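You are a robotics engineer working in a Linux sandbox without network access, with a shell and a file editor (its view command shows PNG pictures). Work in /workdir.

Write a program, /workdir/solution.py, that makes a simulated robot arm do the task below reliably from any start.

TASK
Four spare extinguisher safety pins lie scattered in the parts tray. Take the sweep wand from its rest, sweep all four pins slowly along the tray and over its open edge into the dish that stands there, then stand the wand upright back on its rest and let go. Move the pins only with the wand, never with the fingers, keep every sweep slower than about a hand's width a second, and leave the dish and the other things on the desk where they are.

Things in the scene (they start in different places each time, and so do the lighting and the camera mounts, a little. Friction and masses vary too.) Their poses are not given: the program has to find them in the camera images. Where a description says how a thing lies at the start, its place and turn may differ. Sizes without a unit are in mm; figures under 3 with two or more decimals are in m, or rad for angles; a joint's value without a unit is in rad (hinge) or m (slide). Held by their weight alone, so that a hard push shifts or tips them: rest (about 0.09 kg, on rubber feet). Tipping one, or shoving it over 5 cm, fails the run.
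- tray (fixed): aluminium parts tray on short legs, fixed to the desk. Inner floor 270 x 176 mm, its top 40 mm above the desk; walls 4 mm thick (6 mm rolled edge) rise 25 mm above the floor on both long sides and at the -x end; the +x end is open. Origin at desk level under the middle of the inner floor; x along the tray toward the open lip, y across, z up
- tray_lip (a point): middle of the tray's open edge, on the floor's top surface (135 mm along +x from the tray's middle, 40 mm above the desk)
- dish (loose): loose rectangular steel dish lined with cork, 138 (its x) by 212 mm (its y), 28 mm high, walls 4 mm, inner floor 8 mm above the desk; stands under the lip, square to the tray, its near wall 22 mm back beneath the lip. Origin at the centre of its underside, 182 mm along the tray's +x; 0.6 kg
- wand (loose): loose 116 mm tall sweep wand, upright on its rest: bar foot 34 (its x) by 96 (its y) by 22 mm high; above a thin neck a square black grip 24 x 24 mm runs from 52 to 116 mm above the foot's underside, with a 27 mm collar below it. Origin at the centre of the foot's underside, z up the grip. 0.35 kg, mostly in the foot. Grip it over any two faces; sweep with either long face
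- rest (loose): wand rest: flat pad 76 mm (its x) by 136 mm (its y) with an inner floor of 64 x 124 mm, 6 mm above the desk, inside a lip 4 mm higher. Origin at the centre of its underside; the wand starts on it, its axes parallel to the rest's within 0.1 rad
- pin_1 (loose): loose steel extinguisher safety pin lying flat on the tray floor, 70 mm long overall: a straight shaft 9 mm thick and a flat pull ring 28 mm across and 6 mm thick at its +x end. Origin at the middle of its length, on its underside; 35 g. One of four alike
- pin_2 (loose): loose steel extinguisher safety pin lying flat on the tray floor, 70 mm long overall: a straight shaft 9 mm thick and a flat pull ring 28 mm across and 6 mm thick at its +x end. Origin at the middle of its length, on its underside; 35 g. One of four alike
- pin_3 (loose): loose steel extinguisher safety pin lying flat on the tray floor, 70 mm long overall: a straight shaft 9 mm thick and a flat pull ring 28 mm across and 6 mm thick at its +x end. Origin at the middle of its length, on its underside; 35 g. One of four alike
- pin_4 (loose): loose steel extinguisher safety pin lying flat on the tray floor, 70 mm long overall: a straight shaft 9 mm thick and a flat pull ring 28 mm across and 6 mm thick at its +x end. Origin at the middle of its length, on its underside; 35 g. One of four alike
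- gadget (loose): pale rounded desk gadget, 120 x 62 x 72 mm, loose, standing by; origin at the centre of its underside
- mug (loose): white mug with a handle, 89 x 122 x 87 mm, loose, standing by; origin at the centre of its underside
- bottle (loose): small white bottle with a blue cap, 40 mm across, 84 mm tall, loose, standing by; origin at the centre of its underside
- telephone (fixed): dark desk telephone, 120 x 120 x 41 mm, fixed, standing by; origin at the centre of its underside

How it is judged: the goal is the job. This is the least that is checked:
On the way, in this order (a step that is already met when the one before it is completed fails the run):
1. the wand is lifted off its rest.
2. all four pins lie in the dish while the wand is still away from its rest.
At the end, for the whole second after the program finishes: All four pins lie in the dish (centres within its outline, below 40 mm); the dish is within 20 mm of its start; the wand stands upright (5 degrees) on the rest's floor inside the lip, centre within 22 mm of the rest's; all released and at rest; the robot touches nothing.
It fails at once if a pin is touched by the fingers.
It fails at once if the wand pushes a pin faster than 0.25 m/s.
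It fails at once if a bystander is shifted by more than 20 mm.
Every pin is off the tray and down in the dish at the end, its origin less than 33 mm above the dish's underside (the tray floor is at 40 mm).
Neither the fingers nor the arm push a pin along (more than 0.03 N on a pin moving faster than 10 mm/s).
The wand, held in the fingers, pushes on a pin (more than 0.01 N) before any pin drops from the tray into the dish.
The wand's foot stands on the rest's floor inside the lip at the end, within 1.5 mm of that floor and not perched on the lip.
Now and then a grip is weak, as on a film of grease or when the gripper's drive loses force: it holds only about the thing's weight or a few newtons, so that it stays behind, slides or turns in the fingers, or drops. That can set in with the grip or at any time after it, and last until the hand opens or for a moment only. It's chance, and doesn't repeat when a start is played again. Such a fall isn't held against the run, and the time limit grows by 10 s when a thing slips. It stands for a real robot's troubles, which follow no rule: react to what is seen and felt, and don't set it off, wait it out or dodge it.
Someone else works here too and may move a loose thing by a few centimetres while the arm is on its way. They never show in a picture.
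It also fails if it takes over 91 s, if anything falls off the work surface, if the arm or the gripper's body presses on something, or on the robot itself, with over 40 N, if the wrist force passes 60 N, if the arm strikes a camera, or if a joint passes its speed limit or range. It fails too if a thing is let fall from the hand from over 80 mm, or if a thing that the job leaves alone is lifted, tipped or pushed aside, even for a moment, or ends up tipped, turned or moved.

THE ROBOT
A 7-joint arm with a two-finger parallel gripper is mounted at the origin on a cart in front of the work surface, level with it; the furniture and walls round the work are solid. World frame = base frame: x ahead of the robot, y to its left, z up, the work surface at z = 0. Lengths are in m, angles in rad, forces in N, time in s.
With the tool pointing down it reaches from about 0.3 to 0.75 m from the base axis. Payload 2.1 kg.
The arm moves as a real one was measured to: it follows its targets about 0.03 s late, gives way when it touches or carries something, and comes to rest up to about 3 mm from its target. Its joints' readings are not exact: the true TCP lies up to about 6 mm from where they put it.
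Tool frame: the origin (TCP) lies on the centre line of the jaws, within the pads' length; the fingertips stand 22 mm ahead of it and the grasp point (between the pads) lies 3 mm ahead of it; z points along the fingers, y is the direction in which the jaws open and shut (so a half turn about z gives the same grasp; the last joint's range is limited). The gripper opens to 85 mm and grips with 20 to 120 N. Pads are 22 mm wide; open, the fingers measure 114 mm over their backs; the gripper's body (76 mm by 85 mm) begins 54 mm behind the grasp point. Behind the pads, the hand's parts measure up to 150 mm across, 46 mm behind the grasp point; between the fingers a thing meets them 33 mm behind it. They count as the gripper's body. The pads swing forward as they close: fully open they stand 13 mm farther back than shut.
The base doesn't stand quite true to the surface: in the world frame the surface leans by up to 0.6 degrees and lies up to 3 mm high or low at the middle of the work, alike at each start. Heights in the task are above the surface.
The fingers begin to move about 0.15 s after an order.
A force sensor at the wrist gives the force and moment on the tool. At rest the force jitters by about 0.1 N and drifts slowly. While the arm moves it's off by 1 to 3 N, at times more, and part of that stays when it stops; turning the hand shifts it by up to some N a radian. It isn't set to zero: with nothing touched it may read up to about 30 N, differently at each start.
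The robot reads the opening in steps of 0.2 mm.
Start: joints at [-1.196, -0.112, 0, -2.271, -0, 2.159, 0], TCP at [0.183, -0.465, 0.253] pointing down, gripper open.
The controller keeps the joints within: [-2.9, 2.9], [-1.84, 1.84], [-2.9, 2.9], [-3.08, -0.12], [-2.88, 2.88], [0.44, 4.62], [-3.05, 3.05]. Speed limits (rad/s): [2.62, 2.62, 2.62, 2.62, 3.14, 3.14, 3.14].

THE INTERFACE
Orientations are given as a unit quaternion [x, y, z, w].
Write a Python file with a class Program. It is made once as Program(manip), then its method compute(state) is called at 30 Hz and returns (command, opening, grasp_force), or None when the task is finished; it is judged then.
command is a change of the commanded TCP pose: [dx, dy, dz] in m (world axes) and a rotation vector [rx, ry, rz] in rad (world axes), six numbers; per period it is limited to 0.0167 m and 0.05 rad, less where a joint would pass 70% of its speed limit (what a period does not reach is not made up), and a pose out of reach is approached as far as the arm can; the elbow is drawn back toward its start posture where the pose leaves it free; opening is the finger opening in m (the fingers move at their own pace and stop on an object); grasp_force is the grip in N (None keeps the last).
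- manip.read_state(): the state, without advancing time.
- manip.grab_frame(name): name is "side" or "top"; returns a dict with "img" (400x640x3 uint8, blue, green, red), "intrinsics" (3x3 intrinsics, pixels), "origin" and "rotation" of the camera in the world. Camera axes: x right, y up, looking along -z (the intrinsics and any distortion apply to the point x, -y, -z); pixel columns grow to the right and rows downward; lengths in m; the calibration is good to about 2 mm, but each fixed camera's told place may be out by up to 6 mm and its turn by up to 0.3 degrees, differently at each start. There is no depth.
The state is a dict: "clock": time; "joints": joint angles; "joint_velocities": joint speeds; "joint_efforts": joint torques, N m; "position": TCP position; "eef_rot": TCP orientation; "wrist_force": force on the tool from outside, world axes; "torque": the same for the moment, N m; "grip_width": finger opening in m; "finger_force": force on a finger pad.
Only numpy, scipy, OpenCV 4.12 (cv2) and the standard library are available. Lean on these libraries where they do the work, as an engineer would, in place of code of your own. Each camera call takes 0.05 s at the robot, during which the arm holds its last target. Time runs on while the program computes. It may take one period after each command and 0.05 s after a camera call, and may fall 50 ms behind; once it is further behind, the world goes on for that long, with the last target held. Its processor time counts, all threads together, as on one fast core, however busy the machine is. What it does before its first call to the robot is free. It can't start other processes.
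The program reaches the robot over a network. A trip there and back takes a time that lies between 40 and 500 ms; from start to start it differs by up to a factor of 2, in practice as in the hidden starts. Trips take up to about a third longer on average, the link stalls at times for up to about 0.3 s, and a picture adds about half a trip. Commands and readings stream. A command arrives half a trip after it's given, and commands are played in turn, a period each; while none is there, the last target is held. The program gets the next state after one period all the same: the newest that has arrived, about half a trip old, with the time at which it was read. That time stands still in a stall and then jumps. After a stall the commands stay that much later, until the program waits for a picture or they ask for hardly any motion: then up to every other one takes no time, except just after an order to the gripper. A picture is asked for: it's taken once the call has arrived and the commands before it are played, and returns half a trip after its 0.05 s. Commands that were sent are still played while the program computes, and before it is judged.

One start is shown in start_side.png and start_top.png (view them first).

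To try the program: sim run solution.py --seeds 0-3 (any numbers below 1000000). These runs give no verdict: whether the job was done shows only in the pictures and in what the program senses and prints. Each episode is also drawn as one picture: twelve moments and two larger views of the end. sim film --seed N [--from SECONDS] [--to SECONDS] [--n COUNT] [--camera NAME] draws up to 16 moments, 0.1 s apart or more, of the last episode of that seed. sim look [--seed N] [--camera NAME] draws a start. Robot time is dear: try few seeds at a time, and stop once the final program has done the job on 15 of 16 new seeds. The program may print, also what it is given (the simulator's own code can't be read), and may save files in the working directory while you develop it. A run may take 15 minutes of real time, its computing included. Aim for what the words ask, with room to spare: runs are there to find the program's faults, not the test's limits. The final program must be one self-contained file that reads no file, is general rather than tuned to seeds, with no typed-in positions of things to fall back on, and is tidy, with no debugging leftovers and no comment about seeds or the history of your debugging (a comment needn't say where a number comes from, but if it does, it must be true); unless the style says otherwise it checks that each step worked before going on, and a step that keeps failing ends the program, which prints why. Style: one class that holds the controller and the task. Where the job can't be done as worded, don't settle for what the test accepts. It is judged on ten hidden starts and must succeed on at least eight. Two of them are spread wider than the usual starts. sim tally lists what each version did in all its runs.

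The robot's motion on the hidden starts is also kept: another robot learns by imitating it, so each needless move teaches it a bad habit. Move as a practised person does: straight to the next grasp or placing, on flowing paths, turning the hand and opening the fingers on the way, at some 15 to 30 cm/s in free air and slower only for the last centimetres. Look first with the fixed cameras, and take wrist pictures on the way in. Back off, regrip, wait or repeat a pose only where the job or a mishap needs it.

View /workdir/start_side.png

View /workdir/start_top.png

```bash
cd /workdir; ls -la; sim --help; sim run --help; sim look --help; sim film --help; nproc; python3 -c "import cv2,scipy,numpy;print(cv2.__version__,scipy.__version__,numpy.__version__)"
```

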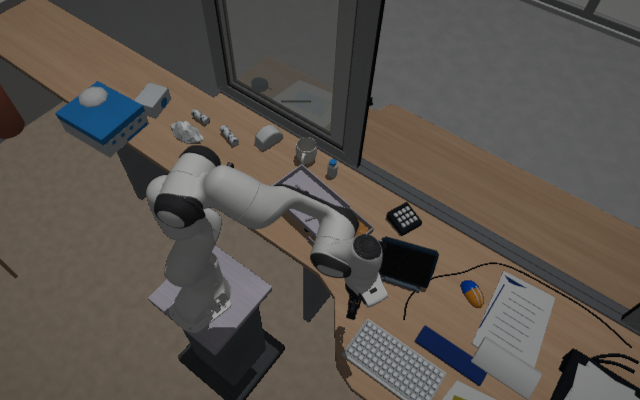

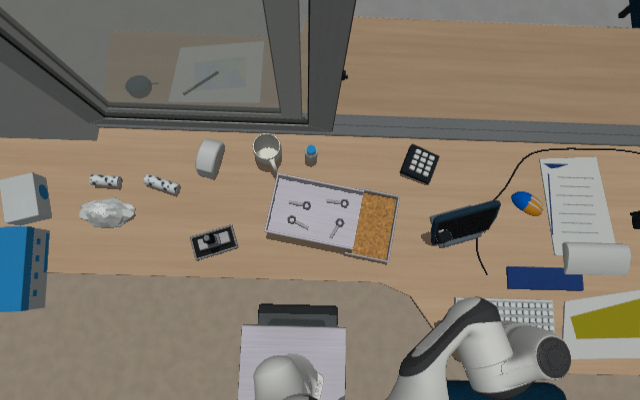

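```text
total 644
drwxr-xr-x  3 agent agent   4096 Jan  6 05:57 .
drwxr-xr-x 23 root  root    4096 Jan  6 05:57 ..
drwxr-xr-x  2 agent agent   4096 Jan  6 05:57 pics
-rw-r--r--  1 agent agent 320015 Jan  1  1970 start_side.png
-rw-r--r--  1 agent agent 322158 Jan  1  1970 start_top.png
usage: sim [-h] {run,look,film,tally} ...

positional arguments:
  {run,look,film,tally}

options:
  -h, --help            show this help message and exit
usage: sim run [-h] [--seeds SEEDS] [--film] program

positional arguments:
  program

options:
  -h, --help     show this help message and exit
  --seeds SEEDS
  --film
usage: sim look [-h] [--seed SEED] [--camera CAMERA]

options:
  -h, --help       show this help message and exit
  --seed SEED
  --camera CAMERA
usage: sim film [-h] [--seed SEED] [--from START] [--to STOP] [--n N]
                [--camera CAMERA]

options:
  -h, --help       show this help message and exit
  --seed SEED
  --from START
  --to STOP
  --n N
  --camera CAMERA
4
4.12.0 1.16.1 2.3.5
```

```bash
cd /workdir; for s in 1 2 3 4 5 6 7 8; do sim look --seed $s --camera top; done; sim look --seed 1; ls -la pics; sim tally
```

```text
picture: /workdir/pics/look_1.png
picture: /workdir/pics/look_2.png
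picture: /workdir/pics/look_3.png
picture: /workdir/pics/look_4.png
picture: /workdir/pics/look_5.png
picture: /workdir/pics/look_6.png
picture: /workdir/pics/look_7.png
picture: /workdir/pics/look_8.png
picture: /workdir/pics/look_9.png
total 2872
drwxr-xr-x 2 agent agent   4096 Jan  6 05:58 .
drwxr-xr-x 3 agent agent   4096 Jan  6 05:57 ..
-rw-r--r-- 1 agent agent 322646 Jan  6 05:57 look_1.png
-rw-r--r-- 1 agent agent 328420 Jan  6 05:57 look_2.png
-rw-r--r-- 1 agent agent 323734 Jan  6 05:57 look_3.png
-rw-r--r-- 1 agent agent 323097 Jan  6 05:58 look_4.png
-rw-r--r-- 1 agent agent 324401 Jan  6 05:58 look_5.png
-rw-r--r-- 1 agent agent 316013 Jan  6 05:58 look_6.png
-rw-r--r-- 1 agent agent 325803 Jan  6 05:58 look_7.png
-rw-r--r-- 1 agent agent 322507 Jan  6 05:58 look_8.png
-rw-r--r-- 1 agent agent 324868 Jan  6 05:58 look_9.png
no runs yet
```

```bash
cd /workdir; python3 -c "
import cv2,numpy as np
ims=[cv2.resize(cv2.imread(f'pics/look_{i}.png')[100:320,140:480],None,fx=2.5,fy=2.5,interpolation=cv2.INTER_CUBIC) for i in range(1,9)]
cv2.imwrite('m.png',np.vstack([np.hstack(ims[i:i+2]) for i in range(0,8,2)]))
"
```

View /workdir/m.png

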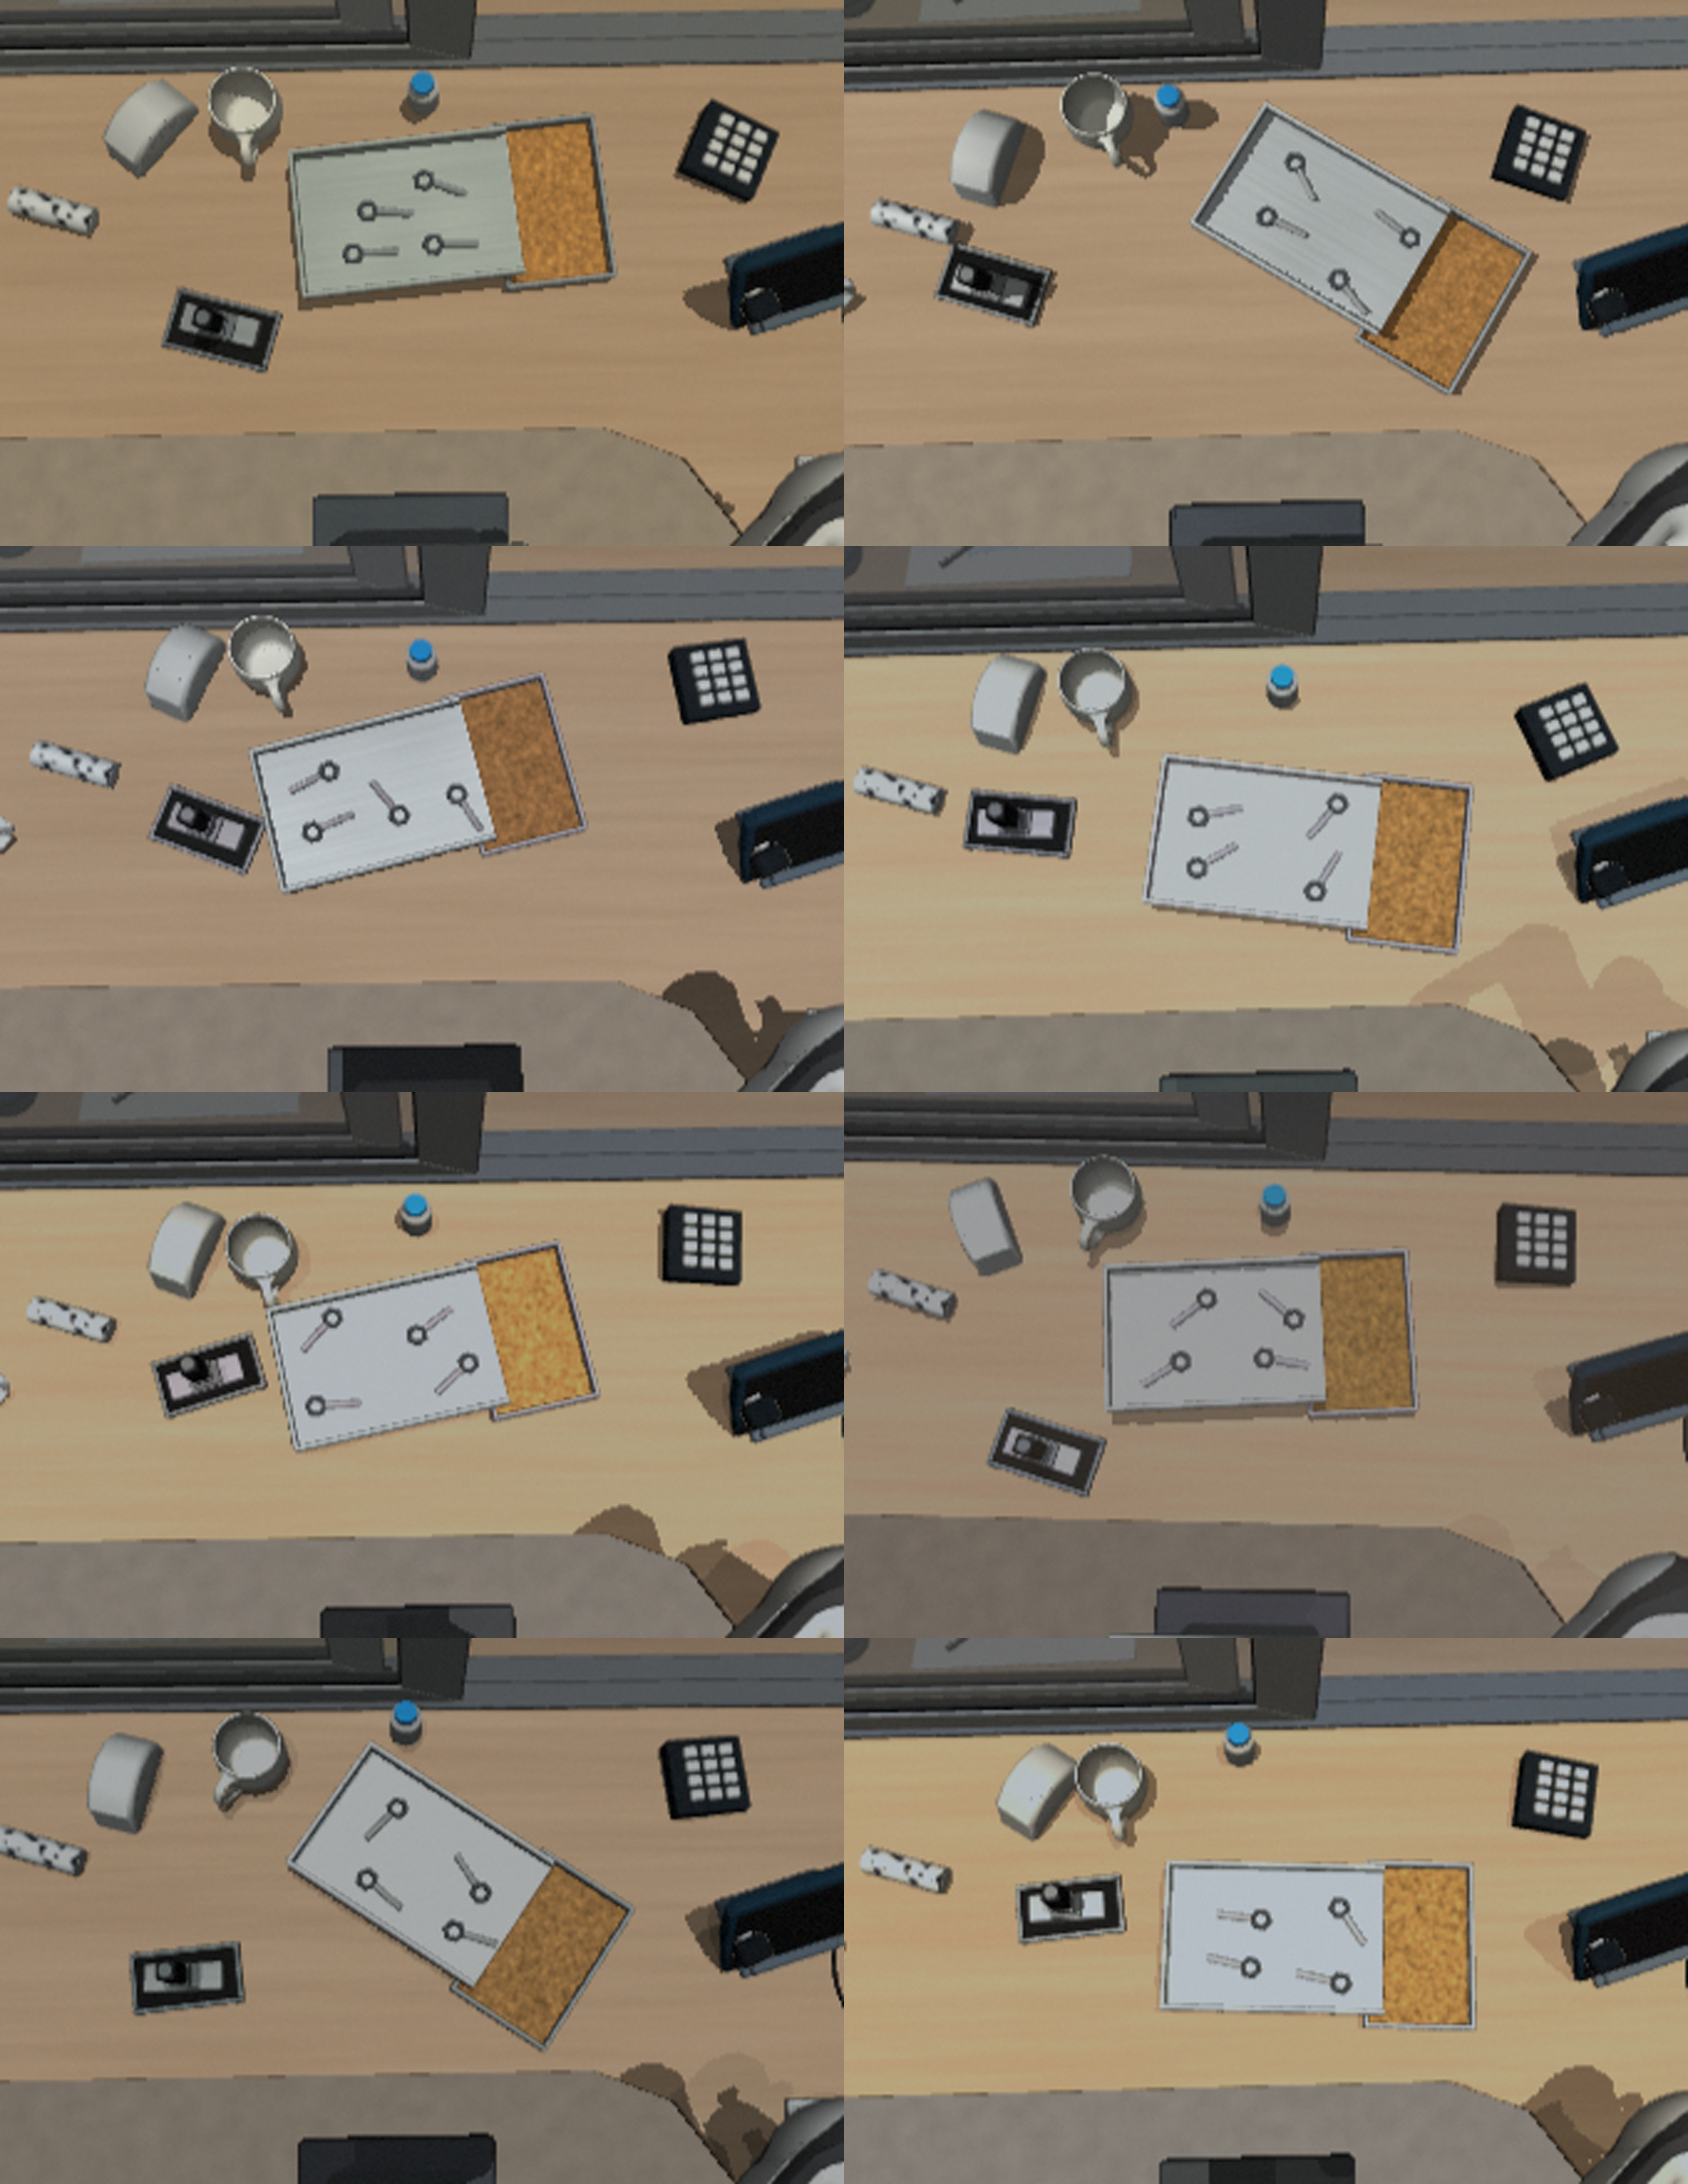

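```bash
cd /workdir; mkdir -p data; cat > probe.py <<'E'
import numpy as np, pickle, time, os
class Program:
    def __init__(s, m):
        s.m=m; s.n=0
    def compute(s, st):
        s.n+=1
        if s.n==1:
            print(st)
            d={k:s.m.grab_frame(k) for k in ('top','side')}
            for k in d: print(k,{a:b for a,b in d[k].items() if a!='img'})
            d['st']=st
            pickle.dump(d,open('data/p%02d.pkl'%len(os.listdir('data')),'wb'))
        print(st['clock'],st['wrist_force'])
        if s.n>4: return None
        return np.zeros(6),0.085,None
E
sim run probe.py --seeds 1-2; ls data
```

```text
seed 1: ran (2.04 s)
  peaks (forces smoothed over 0.04 s; joint_speed as a share of its limit): {'wrist_N': 0.06, 'joint_speed': 0.0}
  printed:
    {'clock': 0.0, 'joints': array([-1.19599922e+00, -1.12234034e-01,  7.67724708e-07, -2.27268757e+00,
           -2.37548338e-05,  2.15858142e+00, -1.62526133e-06]), 'joint_velocities': array([-2.66214203e-03, -5.22424009e-05,  3.44816518e-03,  2.75393517e-03,
            1.85632444e-03,  2.73349003e-03,  1.81926216e-03]), 'joint_efforts': array([  0.13884367, -27.12073028,   0.08649295,  23.68033948,
             0.67778654,   2.71524529,  -0.06136663]), 'position': array([ 0.18272232, -0.46448844,  0.25272253]), 'eef_rot': array([ 8.26467492e-01, -5.62983667e-01, -7.79200461e-04, -5.18791087e-04]), 'wrist_force': array([ 0.71153601, -4.68330822, -2.10530328]), 'torque': array([ 0.01539482, -0.01090238,  0.00914428]), 'finger_force': 0.0, 'grip_width': 0.085405}
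    top {'intrinsics': array([[427.9988974 ,   0.        , 317.43205039],
           [  0.        , 427.9988974 , 198.82632228],
           [  0.        ,   0.        ,   1.        ]]), 'origin': array([ 0.30550938, -0.03367244,  1.34585448]), 'rotation': array([-0.05136874,  0.06013347,  0.71127362, -0.6984519 ])}
    side {'intrinsics': array([[501.68848418,   0.        , 310.66179416],
           [  0.        , 501.68848418, 194.74527971],
           [  0.        ,   0.        ,   1.        ]]), 'origin': array([-0.40418029, -0.69264635,  1.67425061]), 'rotation': array([ 0.26046083, -0.13920444, -0.45201731,  0.84170222])}
    0.0 [ 0.71153601 -4.68330822 -2.10530328]
    0.5 [ 0.79889844 -4.68070175 -1.99834909]
    0.525 [ 0.82108428 -4.64046393 -2.13030848]
    0.5583 [ 0.695652   -4.54303981 -1.97443722]
    0.6 [ 0.71214228 -4.72111223 -2.14728485]
seed 2: ran (1.89 s)
  peaks (forces smoothed over 0.04 s; joint_speed as a share of its limit): {'wrist_N': 0.06, 'joint_speed': 0.0}
  printed:
    {'clock': 0.0, 'joints': array([-1.19599378e+00, -1.12233896e-01,  3.36530285e-06, -2.27268392e+00,
           -2.81489266e-05,  2.15858466e+00,  1.06634206e-06]), 'joint_velocities': array([ 0.00211062,  0.00123692,  0.00189591, -0.00239684,  0.00145746,
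            0.00108484,  0.00082048]), 'joint_efforts': array([  0.13655769, -27.13449558,   0.06407914,  23.66232397,
             0.66853616,   2.7105033 ,  -0.07735316]), 'position': array([ 0.18272618, -0.46448939,  0.25272439]), 'eef_rot': array([ 8.26469680e-01, -5.62980459e-01, -7.77526355e-04, -5.15257790e-04]), 'wrist_force': array([-0.19207223, -1.75434429, -7.01297099]), 'torque': array([ 0.04291875, -0.09993863,  0.02220012]), 'finger_force': 0.0, 'grip_width': 0.085405}
    top {'intrinsics': array([[427.9988974 ,   0.        , 317.43205039],
           [  0.        , 427.9988974 , 198.82632228],
           [  0.        ,   0.        ,   1.        ]]), 'origin': array([ 0.29187376, -0.04098777,  1.37482088]), 'rotation': array([-0.06206687,  0.06335768,  0.71449039, -0.69400072])}
    side {'intrinsics': array([[501.68848418,   0.        , 310.66179416],
           [  0.        , 501.68848418, 194.74527971],
           [  0.        ,   0.        ,   1.        ]]), 'origin': array([-0.3991169 , -0.69773447,  1.66935816]), 'rotation': array([ 0.27529957, -0.1401973 , -0.44479719,  0.84066065])}
    0.0 [-0.19207223 -1.75434429 -7.01297099]
    0.3917 [-0.13877646 -1.73482032 -6.98712698]
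    0.425 [-0.24631184 -1.77008743 -7.01113416]
    0.4583 [-0.17664444 -1.7208571  -7.12130489]
    0.4917 [-0.17672703 -1.81887334 -6.96806604]
seed 1 drawn, picture: /workdir/pics/film_2_1.png
seed 2 drawn, picture: /workdir/pics/film_2_2.png
2 run
p00.pkl
p01.pkl
```

```bash
cd /workdir; sed -i '/print/d; s/if s.n>4: return None/return None/' probe.py; sed -i '/for k in d:/d' probe.py; cat probe.py; sim run probe.py --seeds 3-12 | grep -c ran; cat > v.py <<'E'
import pickle,cv2,numpy as np,glob
from scipy.spatial.transform import Rotation as R
def proj(f,P):
    q=(P-f['origin'])@R.from_quat(f['rotation']).as_matrix()
    K=f['intrinsics']
    return np.stack([K[0,0]*q[...,0]/-q[...,2]+K[0,2],K[1,1]*q[...,1]/q[...,2]+K[1,2]],-1)
def rect(f,z,x0=.25,x1=.75,y0=-.35,y1=.45,r=.0006):
    X,Y=np.meshgrid(np.arange(x1,x0,-r),np.arange(y1,y0,-r),indexing='ij')
    uv=proj(f,np.stack([X,Y,X*0+z],-1)).astype('f4')
    return cv2.remap(f['img'],uv[...,0],uv[...,1],cv2.INTER_CUBIC)
if __name__=='__main__':
    d=pickle.load(open('data/p00.pkl','rb'))
    cv2.imwrite('m.png',np.vstack([rect(d['top'],.04),rect(d['side'],.04)]))
E
python3 v.py
```

View /workdir/m.png

View /workdir/pics/film_2_1.png

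```text
import numpy as np, pickle, time, os
class Program:
    def __init__(s, m):
        s.m=m; s.n=0
    def compute(s, st):
        s.n+=1
        if s.n==1:
            d={k:s.m.grab_frame(k) for k in ('top','side')}
            d['st']=st
            pickle.dump(d,open('data/p%02d.pkl'%len(os.listdir('data')),'wb'))
        return None
        return np.zeros(6),0.085,None
10
```

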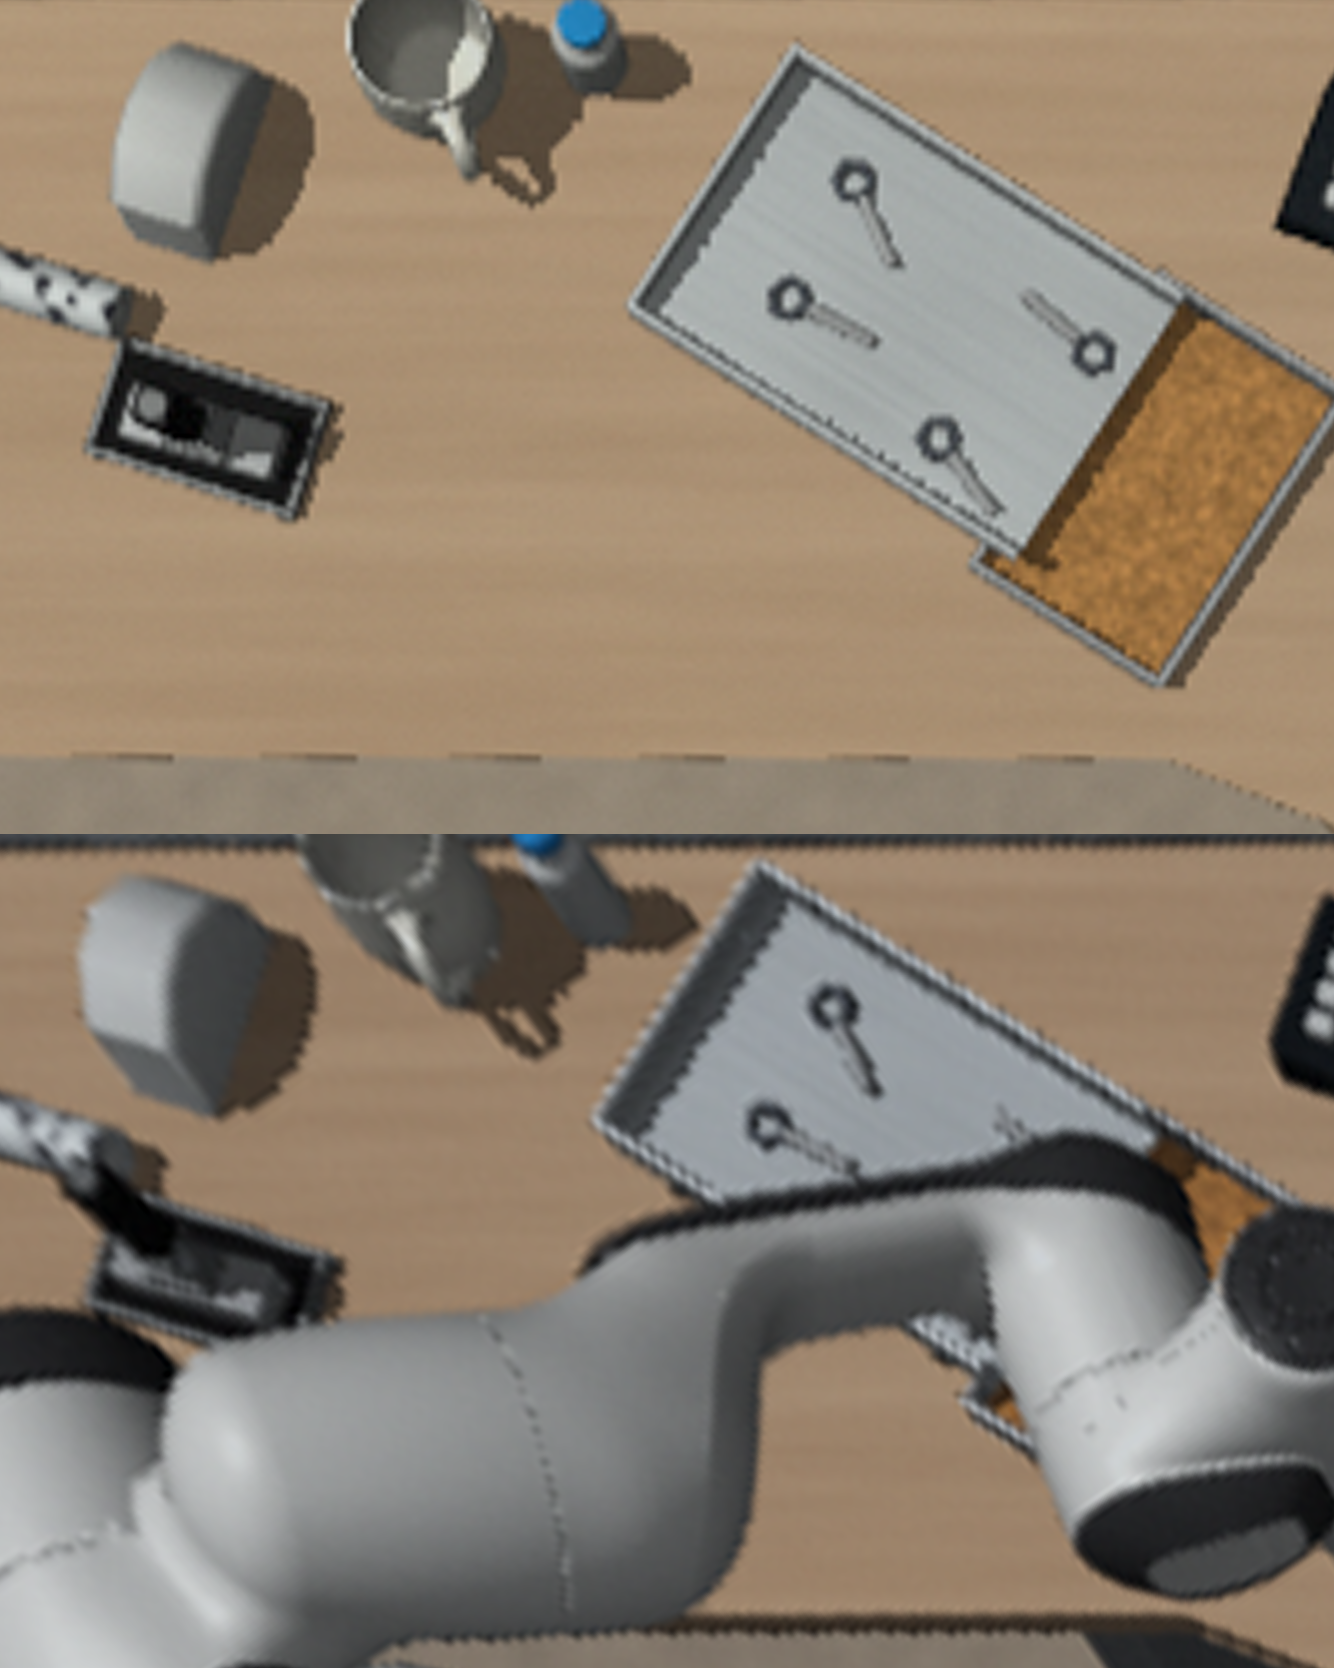

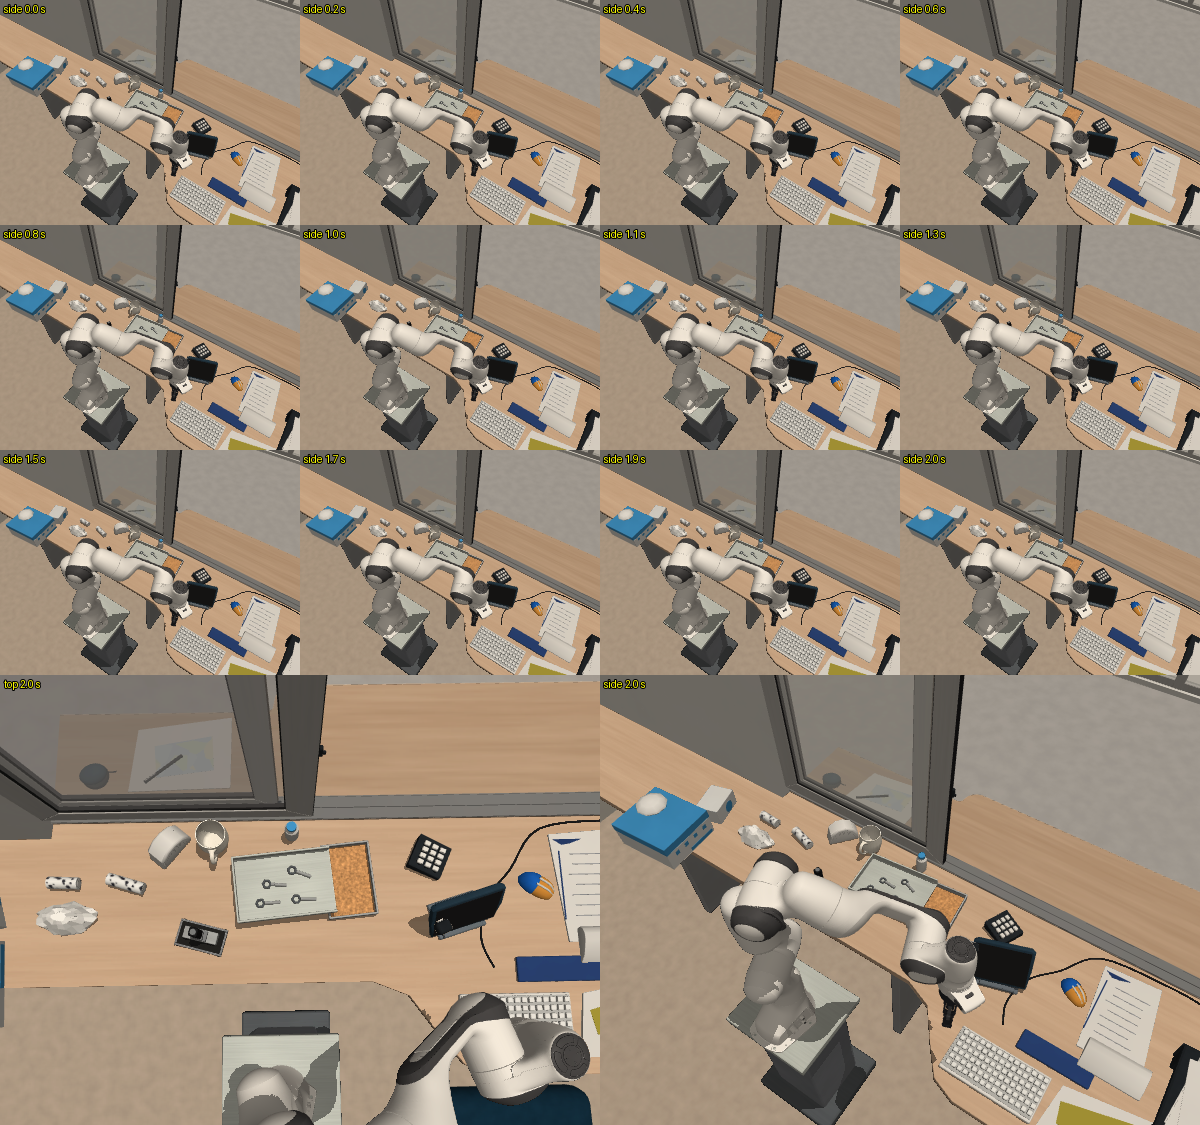

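```bash
cd /workdir; cat > v2.py <<'E'
from v import *
out=[]
for p in sorted(glob.glob('data/p*.pkl')):
    d=pickle.load(open(p,'rb'));f=d['top']
    im=rect(f,.006,.3,.62,.1,.5,.002); g=cv2.blur(im.max(2).astype('f4'),(50,30))
    i,j=np.unravel_index(g.argmin(),g.shape); x=.62-i*.002;y=.5-j*.002
    print(p,x,y)
    a=rect(f,.006,x-.07,x+.0699,y-.1,y+.0999,.0004)
    out.append((255*(a/255.)**.6).astype('u1'))
cv2.imwrite('m.png',np.vstack([np.hstack(out[i:i+3]) for i in range(0,12,3)]))
E
python3 v2.py
```

View /workdir/m.png

```text
data/p00.pkl 0.494 0.316
data/p01.pkl 0.412 0.21199999999999997
data/p02.pkl 0.482 0.242
data/p03.pkl 0.506 0.236
data/p04.pkl 0.368 0.23399999999999999
data/p05.pkl 0.524 0.266
data/p06.pkl 0.416 0.236
data/p07.pkl 0.524 0.20600000000000002
data/p08.pkl 0.528 0.276
data/p09.pkl 0.45599999999999996 0.35
data/p10.pkl 0.476 0.248
data/p11.pkl 0.44 0.242
```

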